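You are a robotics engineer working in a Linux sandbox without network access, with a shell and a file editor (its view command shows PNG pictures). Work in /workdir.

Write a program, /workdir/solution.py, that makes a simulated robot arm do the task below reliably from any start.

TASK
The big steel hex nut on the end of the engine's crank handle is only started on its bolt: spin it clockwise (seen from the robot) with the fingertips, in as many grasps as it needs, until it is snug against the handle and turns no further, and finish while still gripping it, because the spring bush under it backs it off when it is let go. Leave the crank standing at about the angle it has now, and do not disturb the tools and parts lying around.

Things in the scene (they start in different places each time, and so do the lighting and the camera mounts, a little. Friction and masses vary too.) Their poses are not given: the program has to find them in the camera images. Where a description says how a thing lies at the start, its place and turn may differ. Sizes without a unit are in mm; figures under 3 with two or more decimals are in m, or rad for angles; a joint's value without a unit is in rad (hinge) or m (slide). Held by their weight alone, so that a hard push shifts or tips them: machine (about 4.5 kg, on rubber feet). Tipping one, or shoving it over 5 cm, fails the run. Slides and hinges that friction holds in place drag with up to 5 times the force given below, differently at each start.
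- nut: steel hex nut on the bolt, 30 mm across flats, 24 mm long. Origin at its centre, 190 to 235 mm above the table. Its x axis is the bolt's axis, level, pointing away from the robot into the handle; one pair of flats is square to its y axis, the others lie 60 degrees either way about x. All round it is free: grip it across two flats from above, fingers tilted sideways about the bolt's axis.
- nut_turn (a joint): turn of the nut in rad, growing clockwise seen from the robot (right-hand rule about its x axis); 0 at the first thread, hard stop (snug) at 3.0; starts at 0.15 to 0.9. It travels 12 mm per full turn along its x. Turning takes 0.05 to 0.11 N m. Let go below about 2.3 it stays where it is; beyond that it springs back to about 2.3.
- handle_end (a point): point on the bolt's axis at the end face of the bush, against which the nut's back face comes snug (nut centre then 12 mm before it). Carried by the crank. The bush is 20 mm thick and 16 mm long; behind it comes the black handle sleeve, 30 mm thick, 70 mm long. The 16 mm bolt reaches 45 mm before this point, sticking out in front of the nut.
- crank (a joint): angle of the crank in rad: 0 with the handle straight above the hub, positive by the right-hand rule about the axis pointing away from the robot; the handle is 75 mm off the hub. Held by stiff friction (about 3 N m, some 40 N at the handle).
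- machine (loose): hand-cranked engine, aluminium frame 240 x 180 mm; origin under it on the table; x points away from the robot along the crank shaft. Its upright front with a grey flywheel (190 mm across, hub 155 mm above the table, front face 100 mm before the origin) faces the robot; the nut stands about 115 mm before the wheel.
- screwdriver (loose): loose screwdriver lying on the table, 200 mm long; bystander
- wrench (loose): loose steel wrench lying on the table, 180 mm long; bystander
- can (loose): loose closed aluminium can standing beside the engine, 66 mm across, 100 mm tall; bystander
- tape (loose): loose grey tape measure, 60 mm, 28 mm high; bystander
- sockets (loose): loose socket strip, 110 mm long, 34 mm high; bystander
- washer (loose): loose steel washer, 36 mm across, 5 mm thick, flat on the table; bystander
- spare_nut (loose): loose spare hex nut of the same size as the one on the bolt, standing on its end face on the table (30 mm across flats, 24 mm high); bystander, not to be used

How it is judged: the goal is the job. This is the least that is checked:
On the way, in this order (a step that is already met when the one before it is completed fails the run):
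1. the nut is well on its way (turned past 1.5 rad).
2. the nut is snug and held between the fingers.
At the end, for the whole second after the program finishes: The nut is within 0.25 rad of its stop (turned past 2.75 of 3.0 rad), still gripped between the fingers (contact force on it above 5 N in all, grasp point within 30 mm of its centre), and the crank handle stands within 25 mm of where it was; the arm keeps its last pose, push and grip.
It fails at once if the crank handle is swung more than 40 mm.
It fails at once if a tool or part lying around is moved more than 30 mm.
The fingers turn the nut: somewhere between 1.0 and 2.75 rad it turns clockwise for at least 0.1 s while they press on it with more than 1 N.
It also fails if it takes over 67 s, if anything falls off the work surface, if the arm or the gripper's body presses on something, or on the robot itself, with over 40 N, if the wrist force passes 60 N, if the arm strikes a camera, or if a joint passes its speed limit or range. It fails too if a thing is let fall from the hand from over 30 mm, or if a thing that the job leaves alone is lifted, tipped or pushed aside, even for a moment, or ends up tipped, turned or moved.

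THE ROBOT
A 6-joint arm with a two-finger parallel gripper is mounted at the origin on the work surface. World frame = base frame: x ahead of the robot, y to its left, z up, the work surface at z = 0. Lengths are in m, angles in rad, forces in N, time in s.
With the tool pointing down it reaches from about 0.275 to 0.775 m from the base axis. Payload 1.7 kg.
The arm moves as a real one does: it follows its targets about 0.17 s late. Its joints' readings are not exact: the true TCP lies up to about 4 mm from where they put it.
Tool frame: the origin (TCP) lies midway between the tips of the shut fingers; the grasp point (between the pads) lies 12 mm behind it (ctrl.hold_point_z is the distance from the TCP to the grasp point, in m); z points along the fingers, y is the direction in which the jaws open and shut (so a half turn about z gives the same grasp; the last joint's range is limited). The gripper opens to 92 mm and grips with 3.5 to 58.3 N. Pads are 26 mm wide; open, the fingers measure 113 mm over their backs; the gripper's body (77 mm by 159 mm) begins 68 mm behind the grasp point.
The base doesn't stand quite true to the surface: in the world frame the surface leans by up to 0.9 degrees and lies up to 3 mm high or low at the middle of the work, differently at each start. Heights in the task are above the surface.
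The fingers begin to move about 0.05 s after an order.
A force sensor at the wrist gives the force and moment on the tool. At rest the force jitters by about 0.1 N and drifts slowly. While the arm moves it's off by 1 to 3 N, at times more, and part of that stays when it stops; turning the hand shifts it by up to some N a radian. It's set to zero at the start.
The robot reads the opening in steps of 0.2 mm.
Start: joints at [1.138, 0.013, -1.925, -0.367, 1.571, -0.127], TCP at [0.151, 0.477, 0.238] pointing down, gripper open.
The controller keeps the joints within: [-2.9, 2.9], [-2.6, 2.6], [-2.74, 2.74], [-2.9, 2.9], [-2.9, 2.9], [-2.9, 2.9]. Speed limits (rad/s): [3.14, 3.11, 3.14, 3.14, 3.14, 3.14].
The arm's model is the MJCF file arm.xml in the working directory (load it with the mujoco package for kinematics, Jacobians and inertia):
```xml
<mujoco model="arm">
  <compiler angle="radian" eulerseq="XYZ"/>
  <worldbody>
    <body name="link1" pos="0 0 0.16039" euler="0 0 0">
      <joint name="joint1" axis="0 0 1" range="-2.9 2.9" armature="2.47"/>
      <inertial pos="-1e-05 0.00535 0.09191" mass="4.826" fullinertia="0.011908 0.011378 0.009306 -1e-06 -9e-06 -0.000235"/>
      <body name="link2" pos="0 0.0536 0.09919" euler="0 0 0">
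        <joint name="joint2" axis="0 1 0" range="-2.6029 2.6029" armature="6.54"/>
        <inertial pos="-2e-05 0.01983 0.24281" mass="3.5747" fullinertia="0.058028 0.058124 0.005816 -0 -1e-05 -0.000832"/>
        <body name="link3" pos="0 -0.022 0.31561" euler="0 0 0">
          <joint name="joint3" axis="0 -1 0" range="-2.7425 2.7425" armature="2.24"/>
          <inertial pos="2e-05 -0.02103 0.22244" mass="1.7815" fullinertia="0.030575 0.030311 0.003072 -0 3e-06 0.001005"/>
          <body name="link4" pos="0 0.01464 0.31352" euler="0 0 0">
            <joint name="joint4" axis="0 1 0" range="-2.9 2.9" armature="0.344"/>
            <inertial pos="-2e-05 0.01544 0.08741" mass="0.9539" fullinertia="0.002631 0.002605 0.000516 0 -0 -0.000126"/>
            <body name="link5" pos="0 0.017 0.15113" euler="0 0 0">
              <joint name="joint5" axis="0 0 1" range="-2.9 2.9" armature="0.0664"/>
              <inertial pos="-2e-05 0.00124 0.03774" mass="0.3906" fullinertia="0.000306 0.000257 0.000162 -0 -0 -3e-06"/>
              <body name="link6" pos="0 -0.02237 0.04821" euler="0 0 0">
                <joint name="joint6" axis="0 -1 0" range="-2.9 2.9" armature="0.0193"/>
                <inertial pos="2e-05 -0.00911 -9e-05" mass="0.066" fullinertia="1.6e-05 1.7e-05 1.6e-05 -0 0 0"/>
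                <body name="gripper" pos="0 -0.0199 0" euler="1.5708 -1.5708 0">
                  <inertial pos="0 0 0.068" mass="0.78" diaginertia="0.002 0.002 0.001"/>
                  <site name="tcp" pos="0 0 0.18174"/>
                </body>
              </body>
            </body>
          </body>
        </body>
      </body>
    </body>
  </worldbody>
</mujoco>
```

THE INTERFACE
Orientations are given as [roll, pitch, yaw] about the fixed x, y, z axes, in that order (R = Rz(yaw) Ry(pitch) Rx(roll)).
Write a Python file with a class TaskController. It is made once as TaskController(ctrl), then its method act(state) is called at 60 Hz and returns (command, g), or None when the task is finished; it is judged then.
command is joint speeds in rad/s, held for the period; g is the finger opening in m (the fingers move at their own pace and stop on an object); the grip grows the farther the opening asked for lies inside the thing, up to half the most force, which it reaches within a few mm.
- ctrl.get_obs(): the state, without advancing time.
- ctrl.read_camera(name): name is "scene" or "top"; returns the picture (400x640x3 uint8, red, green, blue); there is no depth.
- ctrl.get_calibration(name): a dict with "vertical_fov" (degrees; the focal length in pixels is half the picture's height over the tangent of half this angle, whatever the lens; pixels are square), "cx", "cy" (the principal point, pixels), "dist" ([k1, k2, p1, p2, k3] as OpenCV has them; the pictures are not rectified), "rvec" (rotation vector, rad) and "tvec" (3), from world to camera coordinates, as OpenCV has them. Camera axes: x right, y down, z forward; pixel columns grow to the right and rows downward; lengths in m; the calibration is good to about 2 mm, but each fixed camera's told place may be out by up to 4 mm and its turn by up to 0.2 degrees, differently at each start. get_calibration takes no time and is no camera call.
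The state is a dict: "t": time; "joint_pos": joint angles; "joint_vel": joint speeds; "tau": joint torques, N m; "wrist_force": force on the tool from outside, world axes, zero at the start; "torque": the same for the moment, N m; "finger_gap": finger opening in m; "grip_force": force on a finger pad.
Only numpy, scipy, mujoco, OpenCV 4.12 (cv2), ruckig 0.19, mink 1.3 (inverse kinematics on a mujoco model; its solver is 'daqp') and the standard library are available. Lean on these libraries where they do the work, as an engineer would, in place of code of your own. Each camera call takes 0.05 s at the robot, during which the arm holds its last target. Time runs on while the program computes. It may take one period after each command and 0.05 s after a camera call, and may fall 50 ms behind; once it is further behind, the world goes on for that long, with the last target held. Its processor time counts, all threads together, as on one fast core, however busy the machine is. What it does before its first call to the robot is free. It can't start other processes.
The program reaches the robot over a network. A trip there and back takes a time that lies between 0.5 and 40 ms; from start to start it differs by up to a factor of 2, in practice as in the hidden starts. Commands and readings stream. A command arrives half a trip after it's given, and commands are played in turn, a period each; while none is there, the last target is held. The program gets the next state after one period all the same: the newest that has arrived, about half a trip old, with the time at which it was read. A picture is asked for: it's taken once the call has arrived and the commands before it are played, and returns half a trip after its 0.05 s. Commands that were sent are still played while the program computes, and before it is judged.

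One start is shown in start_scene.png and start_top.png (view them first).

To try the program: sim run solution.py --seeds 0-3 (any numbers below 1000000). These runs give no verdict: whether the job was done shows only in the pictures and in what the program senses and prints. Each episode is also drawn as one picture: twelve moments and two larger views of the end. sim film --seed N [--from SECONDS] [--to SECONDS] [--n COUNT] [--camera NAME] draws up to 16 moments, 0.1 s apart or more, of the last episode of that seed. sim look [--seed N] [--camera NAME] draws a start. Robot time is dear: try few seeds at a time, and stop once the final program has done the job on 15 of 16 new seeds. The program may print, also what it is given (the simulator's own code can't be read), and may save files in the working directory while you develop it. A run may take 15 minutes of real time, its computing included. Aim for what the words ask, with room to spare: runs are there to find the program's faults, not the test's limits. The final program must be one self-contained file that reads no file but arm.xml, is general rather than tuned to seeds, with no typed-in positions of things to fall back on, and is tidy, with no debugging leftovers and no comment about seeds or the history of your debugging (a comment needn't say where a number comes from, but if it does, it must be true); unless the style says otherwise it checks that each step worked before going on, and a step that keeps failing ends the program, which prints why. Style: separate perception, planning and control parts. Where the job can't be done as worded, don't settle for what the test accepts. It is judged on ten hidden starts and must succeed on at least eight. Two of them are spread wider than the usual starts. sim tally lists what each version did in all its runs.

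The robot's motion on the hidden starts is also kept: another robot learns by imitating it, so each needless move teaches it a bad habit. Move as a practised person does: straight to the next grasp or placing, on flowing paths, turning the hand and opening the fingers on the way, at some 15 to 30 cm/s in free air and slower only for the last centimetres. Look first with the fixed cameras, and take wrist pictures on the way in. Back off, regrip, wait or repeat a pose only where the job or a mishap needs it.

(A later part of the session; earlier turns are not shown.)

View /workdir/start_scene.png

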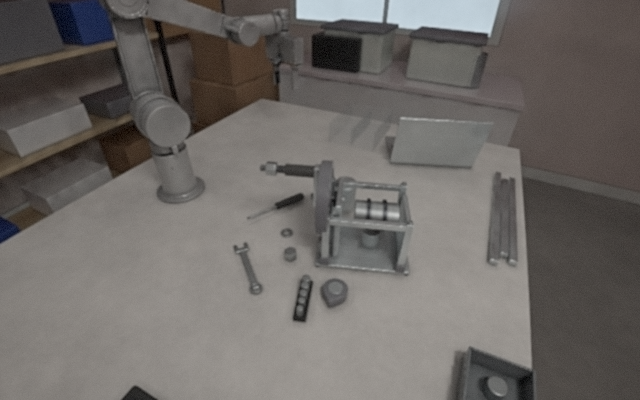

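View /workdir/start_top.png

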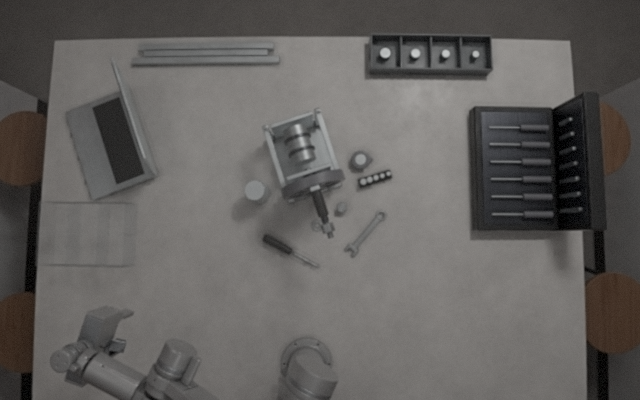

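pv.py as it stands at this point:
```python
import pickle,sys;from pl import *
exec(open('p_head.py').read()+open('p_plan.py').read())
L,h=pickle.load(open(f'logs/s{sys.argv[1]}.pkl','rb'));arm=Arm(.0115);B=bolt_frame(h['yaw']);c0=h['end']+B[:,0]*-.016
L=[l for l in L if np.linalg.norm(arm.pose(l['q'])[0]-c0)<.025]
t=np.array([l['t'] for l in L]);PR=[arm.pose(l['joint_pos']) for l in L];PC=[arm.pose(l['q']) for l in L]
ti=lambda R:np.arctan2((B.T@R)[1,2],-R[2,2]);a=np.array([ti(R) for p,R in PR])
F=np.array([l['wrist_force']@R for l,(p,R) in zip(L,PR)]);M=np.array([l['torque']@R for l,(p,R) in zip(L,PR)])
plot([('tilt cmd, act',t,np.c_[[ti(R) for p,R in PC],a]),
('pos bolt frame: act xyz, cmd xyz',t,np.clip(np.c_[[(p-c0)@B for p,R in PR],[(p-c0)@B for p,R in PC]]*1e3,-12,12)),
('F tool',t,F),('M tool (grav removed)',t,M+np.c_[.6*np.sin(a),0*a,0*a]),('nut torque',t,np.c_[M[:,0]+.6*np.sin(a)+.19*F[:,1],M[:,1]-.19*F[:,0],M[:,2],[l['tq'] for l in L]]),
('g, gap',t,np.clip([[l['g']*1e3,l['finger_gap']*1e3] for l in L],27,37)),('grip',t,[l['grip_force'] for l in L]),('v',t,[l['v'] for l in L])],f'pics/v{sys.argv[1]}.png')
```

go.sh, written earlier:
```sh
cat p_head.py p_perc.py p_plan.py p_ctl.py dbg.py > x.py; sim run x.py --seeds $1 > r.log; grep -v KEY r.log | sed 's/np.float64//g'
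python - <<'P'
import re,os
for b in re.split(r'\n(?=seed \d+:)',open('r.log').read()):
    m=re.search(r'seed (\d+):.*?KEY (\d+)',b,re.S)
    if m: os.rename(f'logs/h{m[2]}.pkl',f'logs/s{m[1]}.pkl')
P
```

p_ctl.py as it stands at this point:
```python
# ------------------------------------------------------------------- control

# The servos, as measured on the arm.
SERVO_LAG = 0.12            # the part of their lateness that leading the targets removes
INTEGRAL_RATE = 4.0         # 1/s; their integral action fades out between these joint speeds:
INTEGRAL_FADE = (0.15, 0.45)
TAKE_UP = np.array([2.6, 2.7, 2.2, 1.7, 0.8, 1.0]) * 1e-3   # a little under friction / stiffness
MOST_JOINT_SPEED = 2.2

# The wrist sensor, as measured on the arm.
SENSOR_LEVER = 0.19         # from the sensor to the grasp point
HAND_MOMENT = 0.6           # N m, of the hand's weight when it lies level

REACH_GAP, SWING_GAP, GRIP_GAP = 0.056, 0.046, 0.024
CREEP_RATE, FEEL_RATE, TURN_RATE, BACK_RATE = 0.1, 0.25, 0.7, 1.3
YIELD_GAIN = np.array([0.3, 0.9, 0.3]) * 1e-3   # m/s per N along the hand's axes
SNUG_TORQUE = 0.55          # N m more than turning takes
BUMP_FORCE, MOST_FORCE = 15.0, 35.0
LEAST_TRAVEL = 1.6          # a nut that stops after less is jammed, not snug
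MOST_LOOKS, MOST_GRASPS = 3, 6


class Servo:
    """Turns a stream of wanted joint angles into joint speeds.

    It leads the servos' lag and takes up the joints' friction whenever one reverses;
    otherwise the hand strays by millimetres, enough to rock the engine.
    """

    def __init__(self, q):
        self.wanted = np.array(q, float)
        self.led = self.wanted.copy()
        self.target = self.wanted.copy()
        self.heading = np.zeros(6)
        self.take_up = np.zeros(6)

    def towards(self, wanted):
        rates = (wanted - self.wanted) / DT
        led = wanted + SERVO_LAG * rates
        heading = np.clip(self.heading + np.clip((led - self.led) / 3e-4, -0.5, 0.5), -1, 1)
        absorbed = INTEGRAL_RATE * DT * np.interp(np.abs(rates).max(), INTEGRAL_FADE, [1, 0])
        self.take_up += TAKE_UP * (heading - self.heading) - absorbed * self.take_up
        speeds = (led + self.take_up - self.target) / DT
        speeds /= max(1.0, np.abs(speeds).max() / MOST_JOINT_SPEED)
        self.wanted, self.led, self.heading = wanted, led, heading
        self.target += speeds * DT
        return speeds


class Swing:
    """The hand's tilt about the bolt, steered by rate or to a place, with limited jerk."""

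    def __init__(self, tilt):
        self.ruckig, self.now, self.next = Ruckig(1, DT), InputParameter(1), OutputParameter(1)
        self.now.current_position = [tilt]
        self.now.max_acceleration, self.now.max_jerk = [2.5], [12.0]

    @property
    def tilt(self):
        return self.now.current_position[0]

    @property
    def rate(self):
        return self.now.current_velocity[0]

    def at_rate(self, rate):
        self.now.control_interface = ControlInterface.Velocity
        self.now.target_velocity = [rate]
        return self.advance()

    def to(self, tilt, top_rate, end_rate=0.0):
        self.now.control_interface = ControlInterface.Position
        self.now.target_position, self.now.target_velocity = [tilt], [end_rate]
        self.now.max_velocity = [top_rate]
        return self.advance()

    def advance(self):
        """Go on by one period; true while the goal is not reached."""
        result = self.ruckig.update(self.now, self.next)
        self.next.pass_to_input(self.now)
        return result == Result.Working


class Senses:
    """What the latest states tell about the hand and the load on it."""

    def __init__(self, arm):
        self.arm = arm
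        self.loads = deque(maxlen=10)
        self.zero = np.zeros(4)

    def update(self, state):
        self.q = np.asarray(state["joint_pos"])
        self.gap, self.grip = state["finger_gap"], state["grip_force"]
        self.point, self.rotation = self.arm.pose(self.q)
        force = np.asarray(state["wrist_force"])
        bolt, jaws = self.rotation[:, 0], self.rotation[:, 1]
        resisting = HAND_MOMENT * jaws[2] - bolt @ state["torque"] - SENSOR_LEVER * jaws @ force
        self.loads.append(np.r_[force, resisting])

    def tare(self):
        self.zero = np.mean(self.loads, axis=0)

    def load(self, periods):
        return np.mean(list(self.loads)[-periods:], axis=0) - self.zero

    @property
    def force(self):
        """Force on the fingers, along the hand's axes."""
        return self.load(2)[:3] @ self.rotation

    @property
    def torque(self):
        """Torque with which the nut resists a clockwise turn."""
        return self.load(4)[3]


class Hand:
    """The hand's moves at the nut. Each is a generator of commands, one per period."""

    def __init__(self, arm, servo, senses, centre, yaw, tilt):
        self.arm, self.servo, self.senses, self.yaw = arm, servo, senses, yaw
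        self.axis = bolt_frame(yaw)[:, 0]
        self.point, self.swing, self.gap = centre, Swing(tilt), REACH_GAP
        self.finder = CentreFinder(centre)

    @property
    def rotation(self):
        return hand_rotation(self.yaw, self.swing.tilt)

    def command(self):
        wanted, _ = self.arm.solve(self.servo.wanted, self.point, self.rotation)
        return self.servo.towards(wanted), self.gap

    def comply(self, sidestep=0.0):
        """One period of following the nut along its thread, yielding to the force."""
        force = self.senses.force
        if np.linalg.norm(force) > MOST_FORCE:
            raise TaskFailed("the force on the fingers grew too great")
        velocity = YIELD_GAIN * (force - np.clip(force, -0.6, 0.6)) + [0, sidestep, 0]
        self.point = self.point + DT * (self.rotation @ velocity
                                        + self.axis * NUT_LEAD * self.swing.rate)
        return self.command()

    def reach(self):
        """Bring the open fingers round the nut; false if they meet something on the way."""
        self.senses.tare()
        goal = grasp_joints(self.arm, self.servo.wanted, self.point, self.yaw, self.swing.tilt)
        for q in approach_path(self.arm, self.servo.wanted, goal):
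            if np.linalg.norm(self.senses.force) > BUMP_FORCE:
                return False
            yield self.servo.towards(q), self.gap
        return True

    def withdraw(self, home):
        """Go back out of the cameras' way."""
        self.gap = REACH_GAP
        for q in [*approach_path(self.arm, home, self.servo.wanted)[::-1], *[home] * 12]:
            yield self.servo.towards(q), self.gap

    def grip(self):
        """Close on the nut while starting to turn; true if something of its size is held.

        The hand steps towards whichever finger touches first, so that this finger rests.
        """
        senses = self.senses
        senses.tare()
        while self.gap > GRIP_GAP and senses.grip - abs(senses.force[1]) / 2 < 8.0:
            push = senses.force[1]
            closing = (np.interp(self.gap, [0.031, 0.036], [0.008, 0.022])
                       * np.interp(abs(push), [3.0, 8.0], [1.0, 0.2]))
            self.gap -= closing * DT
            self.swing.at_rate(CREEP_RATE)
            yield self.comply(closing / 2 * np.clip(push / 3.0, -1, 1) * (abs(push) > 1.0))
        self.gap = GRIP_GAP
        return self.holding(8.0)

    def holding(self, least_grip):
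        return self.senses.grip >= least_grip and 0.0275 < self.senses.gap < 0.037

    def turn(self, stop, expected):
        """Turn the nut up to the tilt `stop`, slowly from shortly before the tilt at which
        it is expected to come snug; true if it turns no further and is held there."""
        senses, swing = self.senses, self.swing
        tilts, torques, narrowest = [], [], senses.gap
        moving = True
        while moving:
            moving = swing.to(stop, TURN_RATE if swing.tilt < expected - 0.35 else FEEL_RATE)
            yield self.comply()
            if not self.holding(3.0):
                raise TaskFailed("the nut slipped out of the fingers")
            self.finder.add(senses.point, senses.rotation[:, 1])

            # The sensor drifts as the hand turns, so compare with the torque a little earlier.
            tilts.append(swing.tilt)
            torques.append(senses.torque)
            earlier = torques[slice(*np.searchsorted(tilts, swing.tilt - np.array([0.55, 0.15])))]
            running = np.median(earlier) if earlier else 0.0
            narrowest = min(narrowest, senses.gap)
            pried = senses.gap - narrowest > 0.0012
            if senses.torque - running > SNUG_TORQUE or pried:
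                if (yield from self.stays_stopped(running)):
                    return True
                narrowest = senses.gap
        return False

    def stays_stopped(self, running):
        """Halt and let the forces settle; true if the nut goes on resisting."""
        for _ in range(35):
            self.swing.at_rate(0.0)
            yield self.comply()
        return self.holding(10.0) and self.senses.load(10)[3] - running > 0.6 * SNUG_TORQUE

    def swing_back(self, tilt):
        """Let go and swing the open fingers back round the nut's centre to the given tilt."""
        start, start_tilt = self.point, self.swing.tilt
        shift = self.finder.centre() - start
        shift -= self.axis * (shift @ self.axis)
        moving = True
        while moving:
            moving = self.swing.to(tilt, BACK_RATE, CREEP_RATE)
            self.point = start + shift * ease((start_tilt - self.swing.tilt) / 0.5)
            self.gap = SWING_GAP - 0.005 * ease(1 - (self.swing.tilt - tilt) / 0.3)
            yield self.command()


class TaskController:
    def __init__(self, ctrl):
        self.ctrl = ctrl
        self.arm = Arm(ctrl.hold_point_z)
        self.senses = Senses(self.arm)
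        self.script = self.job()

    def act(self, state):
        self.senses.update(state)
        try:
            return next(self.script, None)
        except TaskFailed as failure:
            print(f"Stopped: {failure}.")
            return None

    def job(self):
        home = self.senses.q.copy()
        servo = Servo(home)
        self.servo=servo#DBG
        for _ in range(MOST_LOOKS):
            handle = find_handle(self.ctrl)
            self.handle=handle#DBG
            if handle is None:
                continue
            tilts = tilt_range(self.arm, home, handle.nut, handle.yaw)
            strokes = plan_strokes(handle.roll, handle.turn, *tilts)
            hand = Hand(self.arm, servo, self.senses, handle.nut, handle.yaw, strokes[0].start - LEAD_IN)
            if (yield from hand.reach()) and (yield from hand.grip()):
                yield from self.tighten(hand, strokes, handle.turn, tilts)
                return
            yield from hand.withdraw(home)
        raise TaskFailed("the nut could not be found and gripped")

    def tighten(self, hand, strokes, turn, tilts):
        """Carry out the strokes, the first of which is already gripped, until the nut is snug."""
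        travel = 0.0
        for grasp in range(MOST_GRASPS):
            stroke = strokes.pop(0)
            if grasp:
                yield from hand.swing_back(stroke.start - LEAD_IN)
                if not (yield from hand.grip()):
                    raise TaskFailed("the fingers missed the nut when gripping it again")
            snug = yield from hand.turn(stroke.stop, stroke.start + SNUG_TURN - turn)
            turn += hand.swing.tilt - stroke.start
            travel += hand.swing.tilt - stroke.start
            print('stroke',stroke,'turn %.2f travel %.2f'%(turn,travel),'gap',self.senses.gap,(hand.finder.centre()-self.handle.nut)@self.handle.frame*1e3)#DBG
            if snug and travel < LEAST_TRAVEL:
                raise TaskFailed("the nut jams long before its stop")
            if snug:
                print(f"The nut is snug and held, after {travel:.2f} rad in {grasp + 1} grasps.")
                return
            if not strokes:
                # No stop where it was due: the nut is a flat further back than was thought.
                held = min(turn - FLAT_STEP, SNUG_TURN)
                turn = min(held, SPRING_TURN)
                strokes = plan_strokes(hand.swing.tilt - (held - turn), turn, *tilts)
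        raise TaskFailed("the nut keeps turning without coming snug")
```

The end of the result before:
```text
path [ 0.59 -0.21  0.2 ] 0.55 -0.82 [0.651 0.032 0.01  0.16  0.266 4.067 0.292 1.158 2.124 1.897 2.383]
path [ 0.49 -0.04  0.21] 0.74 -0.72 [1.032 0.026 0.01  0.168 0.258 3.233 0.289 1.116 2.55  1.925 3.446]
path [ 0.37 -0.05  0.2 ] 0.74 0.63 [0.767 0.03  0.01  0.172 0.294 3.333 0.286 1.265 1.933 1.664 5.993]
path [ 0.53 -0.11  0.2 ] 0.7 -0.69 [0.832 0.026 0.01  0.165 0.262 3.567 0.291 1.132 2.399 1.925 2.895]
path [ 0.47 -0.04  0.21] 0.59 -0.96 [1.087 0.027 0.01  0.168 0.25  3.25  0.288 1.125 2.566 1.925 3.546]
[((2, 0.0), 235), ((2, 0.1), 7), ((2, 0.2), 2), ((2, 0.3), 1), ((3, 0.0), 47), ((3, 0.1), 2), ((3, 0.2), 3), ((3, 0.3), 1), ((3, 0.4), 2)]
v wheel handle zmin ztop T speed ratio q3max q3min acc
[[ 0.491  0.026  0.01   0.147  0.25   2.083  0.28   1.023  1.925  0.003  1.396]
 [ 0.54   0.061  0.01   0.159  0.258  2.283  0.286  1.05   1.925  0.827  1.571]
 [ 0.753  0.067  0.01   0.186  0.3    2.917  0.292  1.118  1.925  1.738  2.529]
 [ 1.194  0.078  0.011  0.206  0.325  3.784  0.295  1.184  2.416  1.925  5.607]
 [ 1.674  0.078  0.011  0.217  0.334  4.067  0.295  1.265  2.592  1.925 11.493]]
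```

```bash
cd /workdir; bash go.sh 2-9 | grep -v drawn; ls pics | grep film | tail -3
```

```text
seed 2: ran (14.33 s, 0.45 s of it while the program computed)
  peaks (forces smoothed over 0.04 s; joint_speed as a share of its limit): {'wrist_N': 9.59, 'joint_speed': 0.41}
  printed:
    stroke Stroke(start=(-0.9562424441771202), stop=(0.3437575558228795)) turn 2.20 travel 1.30 gap 0.032072 [-0.02300982  1.5231408  -0.49343591]
    stroke Stroke(start=(-0.7034399953737182), stop=(1.2)) turn 3.23 travel 2.33 gap 0.031861 [ 0.01454578  1.57019995 -0.46363663]
    The nut is snug and held, after 2.33 rad in 2 grasps.
    H [0.493 0.014 0.23 ] yaw -0.272 coarse -0.274 crank 0.21 roll 0.09 raw turn 0.93 score 3.47
seed 3: ran (15.47 s, 0.46 s of it while the program computed)
  peaks (forces smoothed over 0.04 s; joint_speed as a share of its limit): {'wrist_N': 14.26, 'joint_speed': 0.42}
  printed:
    stroke Stroke(start=(-0.35231111372929513), stop=(1.0971975511965977)) turn 1.86 travel 1.45 gap 0.029751 [-0.06031717  3.81961812  2.14476403]
    stroke Stroke(start=(-0.9971975511965976), stop=(1.2)) turn 3.03 travel 2.62 gap 0.029962000000000003 [-0.09697456  3.77709253  2.18673382]
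    The nut is snug and held, after 2.62 rad in 2 grasps.
    H [ 0.464 -0.013  0.202] yaw -0.263 coarse -0.266 crank -0.76 roll 0.69 raw turn 0.41 score 3.24
seed 4: ran (15.69 s, 0.41 s of it while the program computed)
  peaks (forces smoothed over 0.04 s; joint_speed as a share of its limit): {'wrist_N': 15.65, 'joint_speed': 0.56}
  printed:
    stroke Stroke(start=(-0.23405124102456776), stop=(1.1451975511965977)) turn 2.01 travel 1.38 gap 0.031439 [-0.03152611  3.11116663  0.13848911]
    stroke Stroke(start=(-0.9491975511965975), stop=(1.1520000000000001)) turn 3.22 travel 2.59 gap 0.031439 [-0.03596188  3.13350824  0.13792879]
    The nut is snug and held, after 2.59 rad in 2 grasps.
    H [0.566 0.026 0.232] yaw -0.540 coarse -0.545 crank 0.18 roll 0.81 raw turn 0.63 score 3.23
seed 5: ran (14.99 s, 0.39 s of it while the program computed)
  peaks (forces smoothed over 0.04 s; joint_speed as a share of its limit): {'wrist_N': 10.96, 'joint_speed': 0.52}
  printed:
    stroke Stroke(start=(-0.38204357704265), stop=(1.0731975511965977)) turn 1.96 travel 1.46 gap 0.030384 [-0.0420547   1.58101996  2.17972991]
    stroke Stroke(start=(-1.0211975511965976), stop=(1.1520000000000001)) turn 3.13 travel 2.62 gap 0.030384 [-0.11227661  1.51663158  2.23171711]
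    The nut is snug and held, after 2.62 rad in 2 grasps.
    H [0.503 0.23  0.203] yaw 0.014 coarse 0.037 crank -0.89 roll 0.67 raw turn 0.51 score 3.00
seed 6: ran (14.97 s, 0.32 s of it while the program computed)
  peaks (forces smoothed over 0.04 s; joint_speed as a share of its limit): {'wrist_N': 11.72, 'joint_speed': 0.41}
  printed:
    stroke Stroke(start=(-0.31466787064211255), stop=(0.6455987755982988)) turn 1.79 travel 0.96 gap 0.03165 [-0.02341689  1.19294666  0.08701446]
    stroke Stroke(start=(-0.4015987755982988), stop=(1.2)) turn 3.25 travel 2.42 gap 0.03165 [-0.18117388  1.27573507  0.35830638]
    The nut is snug and held, after 2.42 rad in 2 grasps.
    H [ 0.416 -0.168  0.201] yaw 0.013 coarse 0.017 crank 0.95 roll 0.73 raw turn 0.83 score 3.15
seed 7: ran (13.54 s, 0.3 s of it while the program computed)
  peaks (forces smoothed over 0.04 s; joint_speed as a share of its limit): {'wrist_N': 10.57, 'joint_speed': 0.41}
  printed:
    stroke Stroke(start=(-0.5979022805829757), stop=(0.549598775598299)) turn 1.96 travel 1.15 gap 0.029962000000000003 [-0.02382027  4.09965604 -0.74474093]
    stroke Stroke(start=(-0.4975987755982987), stop=(1.1520000000000001)) turn 3.07 travel 2.25 gap 0.030173000000000002 [ 0.04250138  4.15890328 -0.66260528]
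    The nut is snug and held, after 2.25 rad in 2 grasps.
    H [0.433 0.175 0.229] yaw -0.083 coarse -0.075 crank -0.37 roll 0.45 raw turn 0.82 score 2.88
seed 8: ran (14.43 s, 0.33 s of it while the program computed)
  peaks (forces smoothed over 0.04 s; joint_speed as a share of its limit): {'wrist_N': 11.22, 'joint_speed': 0.42}
  printed:
    stroke Stroke(start=(-0.8935743612802316), stop=(0.5735987755982989)) turn 1.93 travel 1.47 gap 0.029962000000000003 [-5.16366691e-03  2.34833334e+00  5.58509663e+00]
    stroke Stroke(start=(-0.47359877559829877), stop=(1.2)) turn 3.08 travel 2.63 gap 0.029962000000000003 [0.05449801 2.48642045 5.68069588]
    The nut is snug and held, after 2.63 rad in 2 grasps.
    H [0.455 0.055 0.206] yaw 0.137 coarse 0.139 crank 0.74 roll 0.15 raw turn 0.46 score 3.22
seed 9: ran (14.51 s, 0.46 s of it while the program computed)
  peaks (forces smoothed over 0.04 s; joint_speed as a share of its limit): {'wrist_N': 15.41, 'joint_speed': 0.5}
  printed:
    stroke Stroke(start=(-0.8176516501221642), stop=(0.5387031366281662)) turn 2.20 travel 1.36 gap 0.029962000000000003 [ 1.07272895e-03  2.68915453e+00 -7.61981231e-01]
    stroke Stroke(start=(-0.5084944145684315), stop=(1.2)) turn 3.09 travel 2.24 gap 0.030173000000000002 [-0.29113438  2.94525216 -0.58008709]
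    The nut is snug and held, after 2.24 rad in 2 grasps.
    H [ 0.485 -0.051  0.225] yaw 0.511 coarse 0.513 crank 0.43 roll 0.23 raw turn 0.84 score 2.84
8 run
film_36_7.png
film_36_8.png
film_36_9.png
```

```bash
cd /workdir; python pv.py 4; python pv.py 9
```

View /workdir/pics/v4.png

View /workdir/pics/v9.png

View /workdir/pics/film_36_9.png

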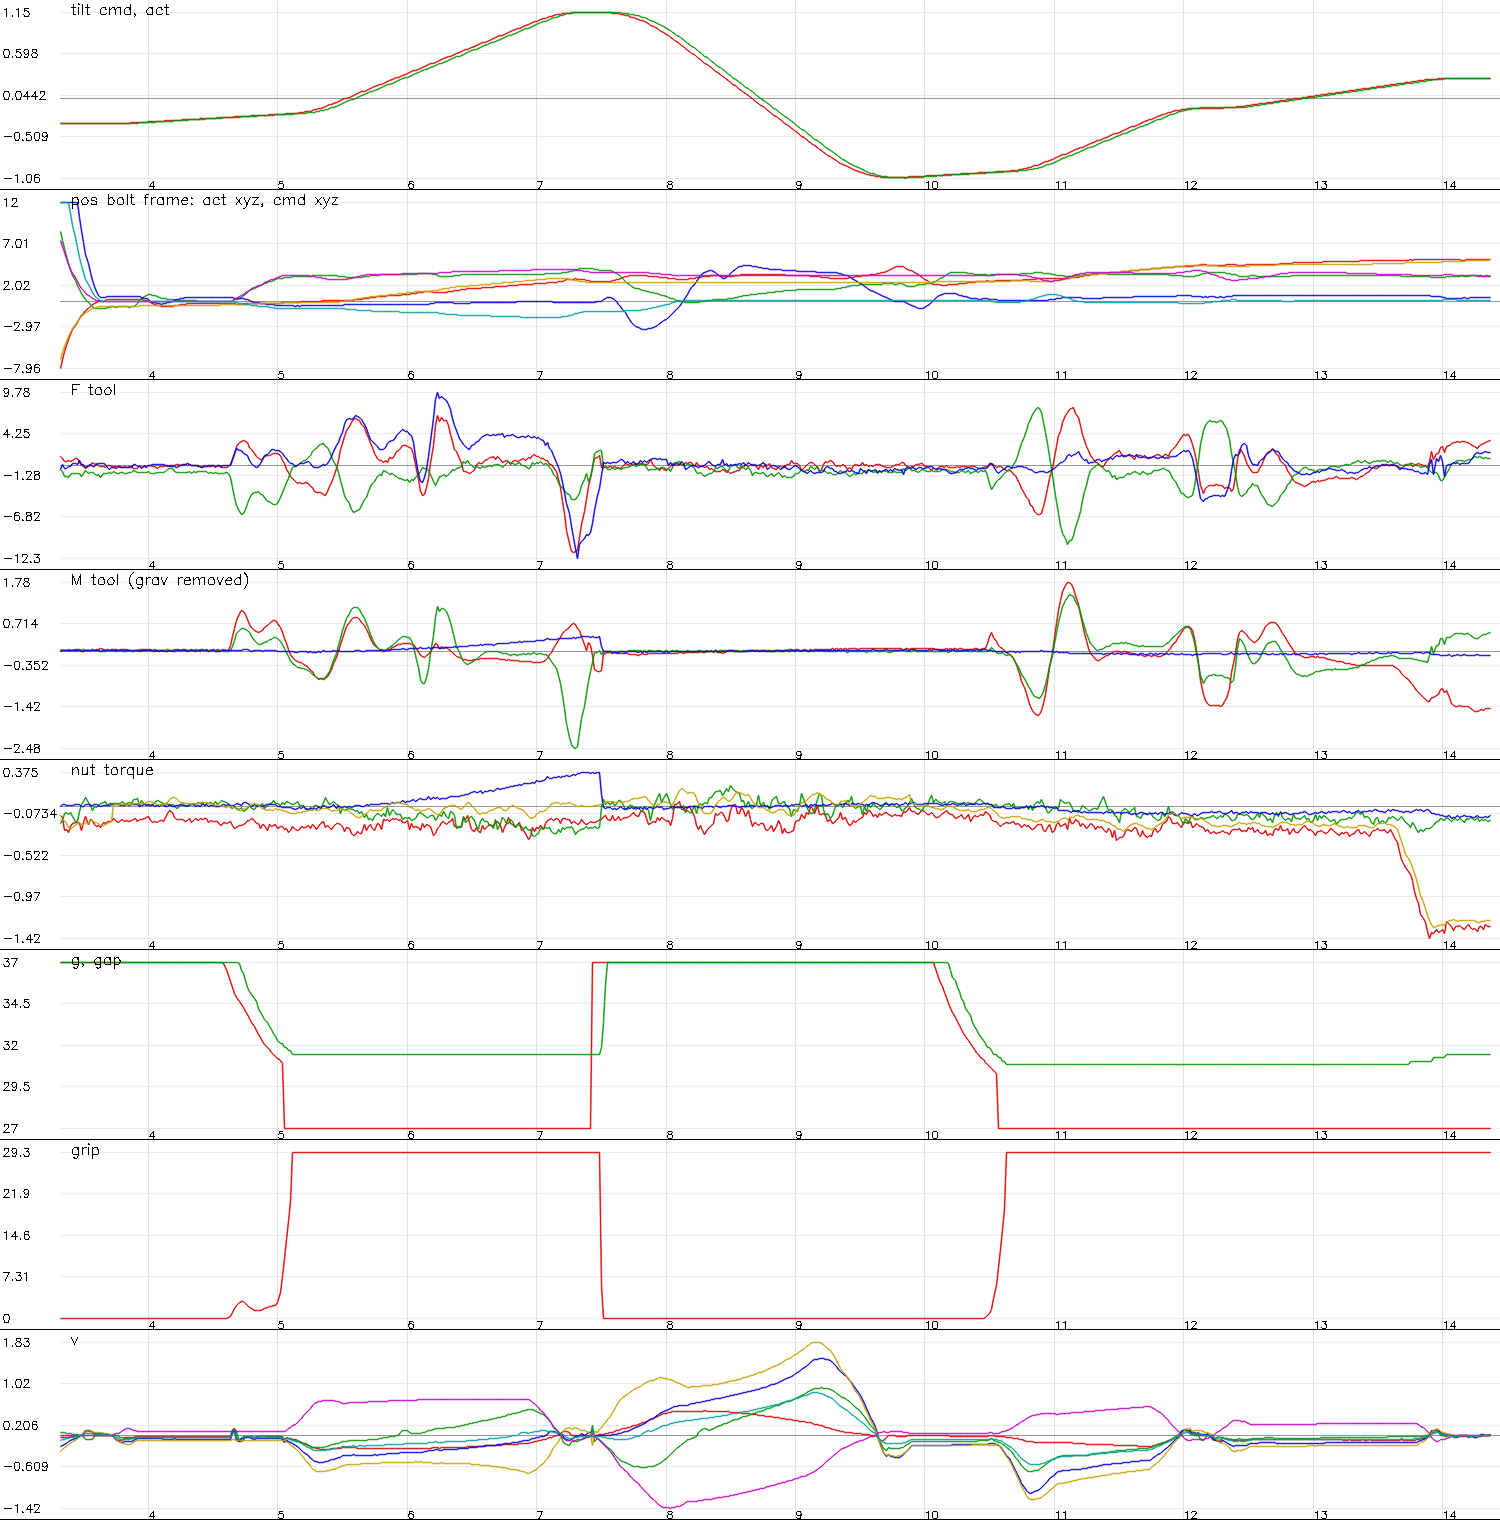

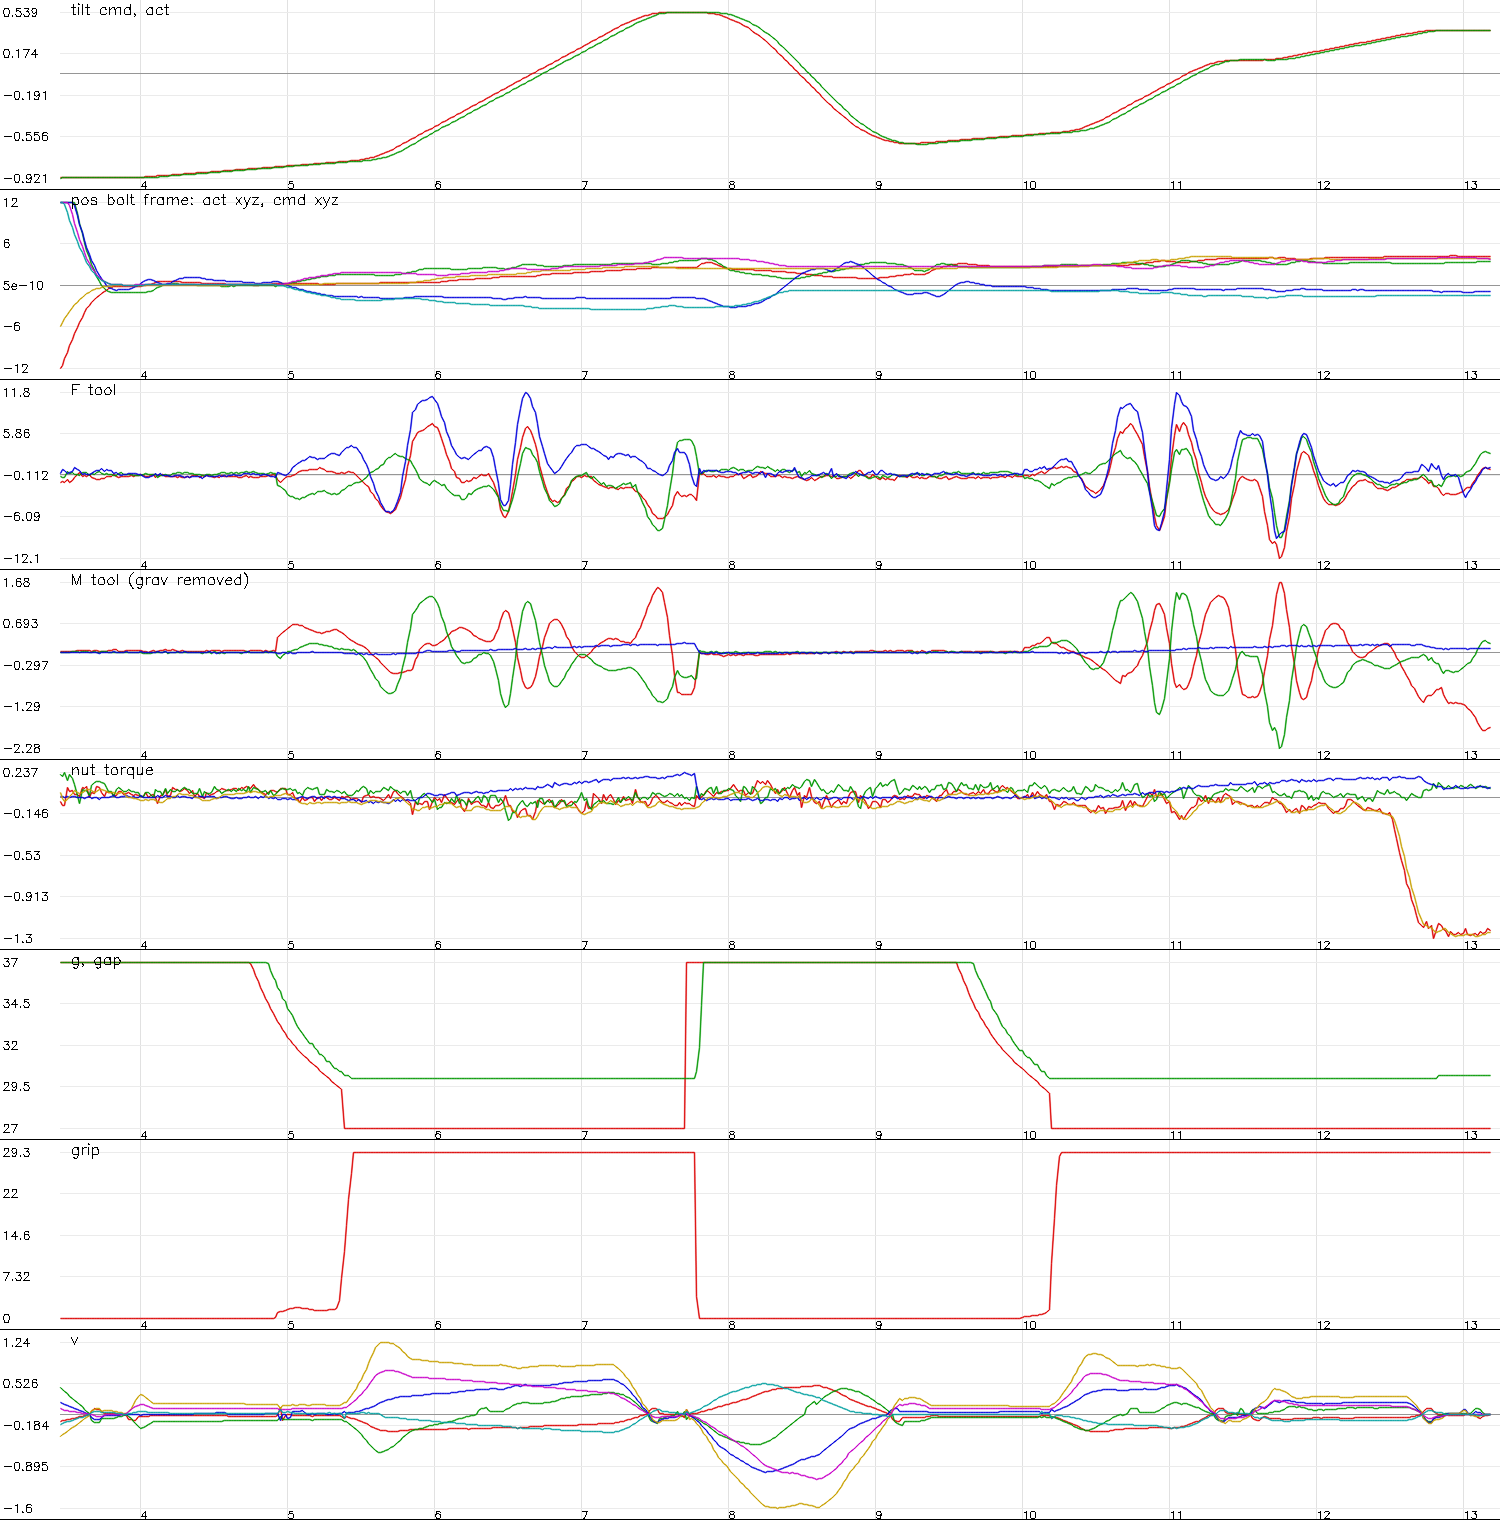

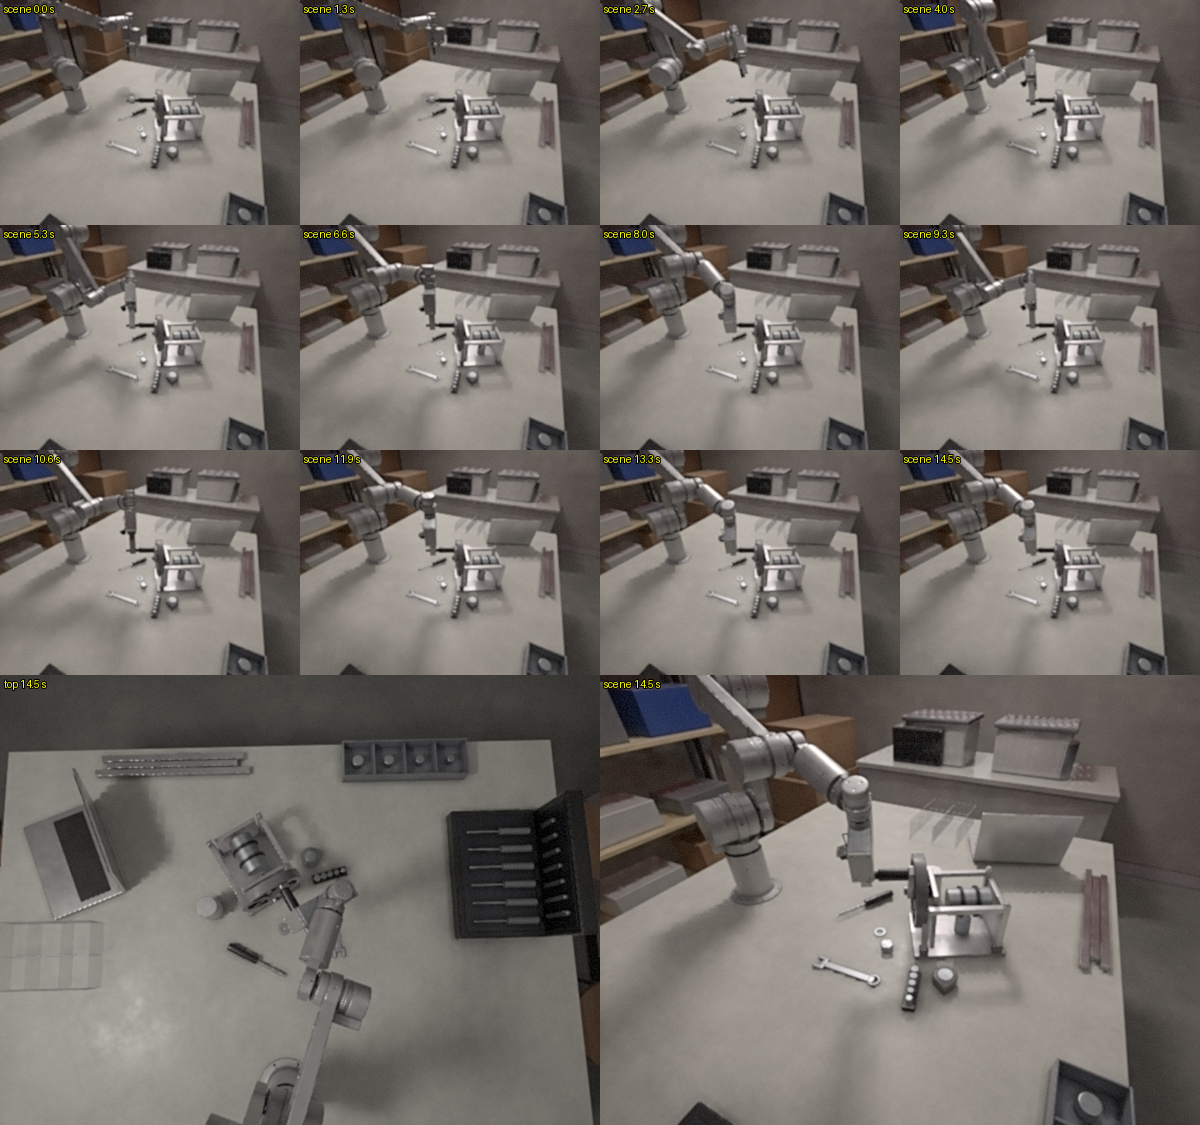

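```bash
cd /workdir; python - <<'E'
s=open('p_ctl.py').read()
s=s.replace("        self.now.max_acceleration, self.now.max_jerk = [2.5], [12.0]\n","")
s=s.replace("def at_rate(self, rate):","def at_rate(self, rate, limits):").replace("def to(self, tilt, top_rate, end_rate=0.0):","def to(self, tilt, top_rate, limits, end_rate=0.0):").replace("return self.advance()","return self.advance(*limits)").replace("def advance(self):","def advance(self, acceleration, jerk):").replace("        result = self.ruckig","        self.now.max_acceleration, self.now.max_jerk = [acceleration], [jerk]\n        result = self.ruckig")
s=s.replace("at_rate(CREEP_RATE)","at_rate(CREEP_RATE, BRISK)").replace("at_rate(0.0)","at_rate(0.0, BRISK)").replace("self.swing.to(tilt, BACK_RATE, CREEP_RATE)","self.swing.to(tilt, rate, BRISK, CREEP_RATE)")
s=s.replace("0.1, 0.25, 0.7, 1.3\n","0.1, 0.25, 0.7, 1.3\nGENTLE, BRISK = (1.0, 3.5), (2.5, 12.0)         # acceleration and jerk of the tilt\n").replace("[0.3, 0.9, 0.3]","[0.25, 0.75, 0.25]")
s=s.replace('''        moving = True
        while moving:
            moving = swing.to(stop, TURN_RATE if swing.tilt < expected - 0.35 else FEEL_RATE)
''','''        rate = np.clip(0.85 / self.gearing(min(stop, expected)), FEEL_RATE, TURN_RATE)
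        while stop - swing.tilt > 0.015:
            if swing.tilt < expected - 0.35:
                swing.to(stop, rate, GENTLE)
            elif stop - swing.tilt > 0.08:
                swing.at_rate(FEEL_RATE, GENTLE)
            else:
                swing.to(stop, rate, GENTLE)
''')
s=s.replace('''            if swing.tilt < expected - 0.35:
                swing.to(stop, rate, GENTLE)
            elif stop - swing.tilt > 0.08:
                swing.at_rate(FEEL_RATE, GENTLE)
''','''            if expected - 0.35 < swing.tilt < stop - 0.07:
                swing.at_rate(FEEL_RATE, GENTLE)
''')
s=s.replace('''        moving = True
        while moving:
            moving = self.swing''','''        rate = min(BACK_RATE, 1.5 / self.gearing(tilt))
        moving = True
        while moving:
            moving = self.swing''')
s=s.replace('''    def comply(self''','''    def gearing(self, tilt):
        """The most that a joint moves per radian of tilt, between here and the given tilt."""
        q, most = self.servo.wanted, 0.0
        for step in np.linspace(self.swing.tilt, tilt, 8):
            q, _ = self.arm.solve(q, self.point, hand_rotation(self.yaw, step))
            rates = np.linalg.solve(self.arm.jacobian(q), np.r_[0, 0, 0, self.axis])
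            most = max(most, np.abs(rates).max())
        return most

    def comply(self''')
open('p_ctl.py','w').write(s)
E
bash go.sh 4,9,14,19 | grep -v drawn; python pv.py 9
```

View /workdir/pics/v9.png

```text
seed 4: ran (17.56 s, 0.41 s of it while the program computed)
  peaks (forces smoothed over 0.04 s; joint_speed as a share of its limit): {'wrist_N': 10.55, 'joint_speed': 0.38}
  printed:
    stroke Stroke(start=(-0.23405124102456776), stop=(1.1451975511965977)) turn 1.99 travel 1.37 gap 0.031439 [-0.00612494  3.12136229  0.11937011]
    stroke Stroke(start=(-0.9491975511965975), stop=(1.1520000000000001)) turn 3.21 travel 2.58 gap 0.031439 [0.00339    3.05835298 0.20126539]
    The nut is snug and held, after 2.58 rad in 2 grasps.
    H [0.566 0.026 0.232] yaw -0.540 coarse -0.545 crank 0.18 roll 0.81 raw turn 0.63 score 3.23
seed 9: ran (15.12 s, 0.46 s of it while the program computed)
  peaks (forces smoothed over 0.04 s; joint_speed as a share of its limit): {'wrist_N': 11.65, 'joint_speed': 0.41}
  printed:
    stroke Stroke(start=(-0.8176516501221642), stop=(0.5387031366281662)) turn 2.19 travel 1.34 gap 0.029962000000000003 [ 0.00540779  2.22954359 -1.03730376]
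    stroke Stroke(start=(-0.5084944145684315), stop=(1.2)) turn 3.08 travel 2.24 gap 0.030173000000000002 [-0.00982122  2.26708716 -1.00192414]
    The nut is snug and held, after 2.24 rad in 2 grasps.
    H [ 0.485 -0.051  0.225] yaw 0.511 coarse 0.513 crank 0.43 roll 0.23 raw turn 0.84 score 2.84
seed 14: ran (16.41 s, 0.49 s of it while the program computed)
  peaks (forces smoothed over 0.04 s; joint_speed as a share of its limit): {'wrist_N': 8.03, 'joint_speed': 0.35}
  printed:
    stroke Stroke(start=(-0.3075263553743852), stop=(1.0971975511965977)) turn 1.87 travel 1.39 gap 0.030595 [-0.00620265  0.26118358  0.80344602]
    stroke Stroke(start=(-0.9971975511965976), stop=(1.2)) turn 3.07 travel 2.60 gap 0.029962000000000003 [-0.02729075  0.28072341  0.76144923]
    The nut is snug and held, after 2.60 rad in 2 grasps.
    H [ 0.443 -0.109  0.227] yaw -0.293 coarse -0.284 crank 0.26 roll 0.74 raw turn 0.48 score 3.29
seed 19: ran (18.45 s, 0.43 s of it while the program computed)
  peaks (forces smoothed over 0.04 s; joint_speed as a share of its limit): {'wrist_N': 9.01, 'joint_speed': 0.47}
  printed:
    stroke Stroke(start=(0.2834876585665529), stop=(0.7595723401381161)) turn 1.14 travel 0.46 gap 0.029962000000000003 [-0.01139272 -0.39139912  1.94841199]
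    stroke Stroke(start=(-0.2876252110584815), stop=(0.7595723401381161)) turn 2.17 travel 1.49 gap 0.029962000000000003 [ 0.01364787 -0.61078213  2.36274777]
    stroke Stroke(start=(-0.2876252110584815), stop=(1.056)) turn 3.07 travel 2.39 gap 0.029962000000000003 [ 0.01607229 -0.62441443  2.40120802]
    The nut is snug and held, after 2.39 rad in 3 grasps.
    H [0.553 0.231 0.226] yaw -0.597 coarse -0.591 crank -0.39 roll 0.28 raw turn 0.68 score 3.10
4 run
```

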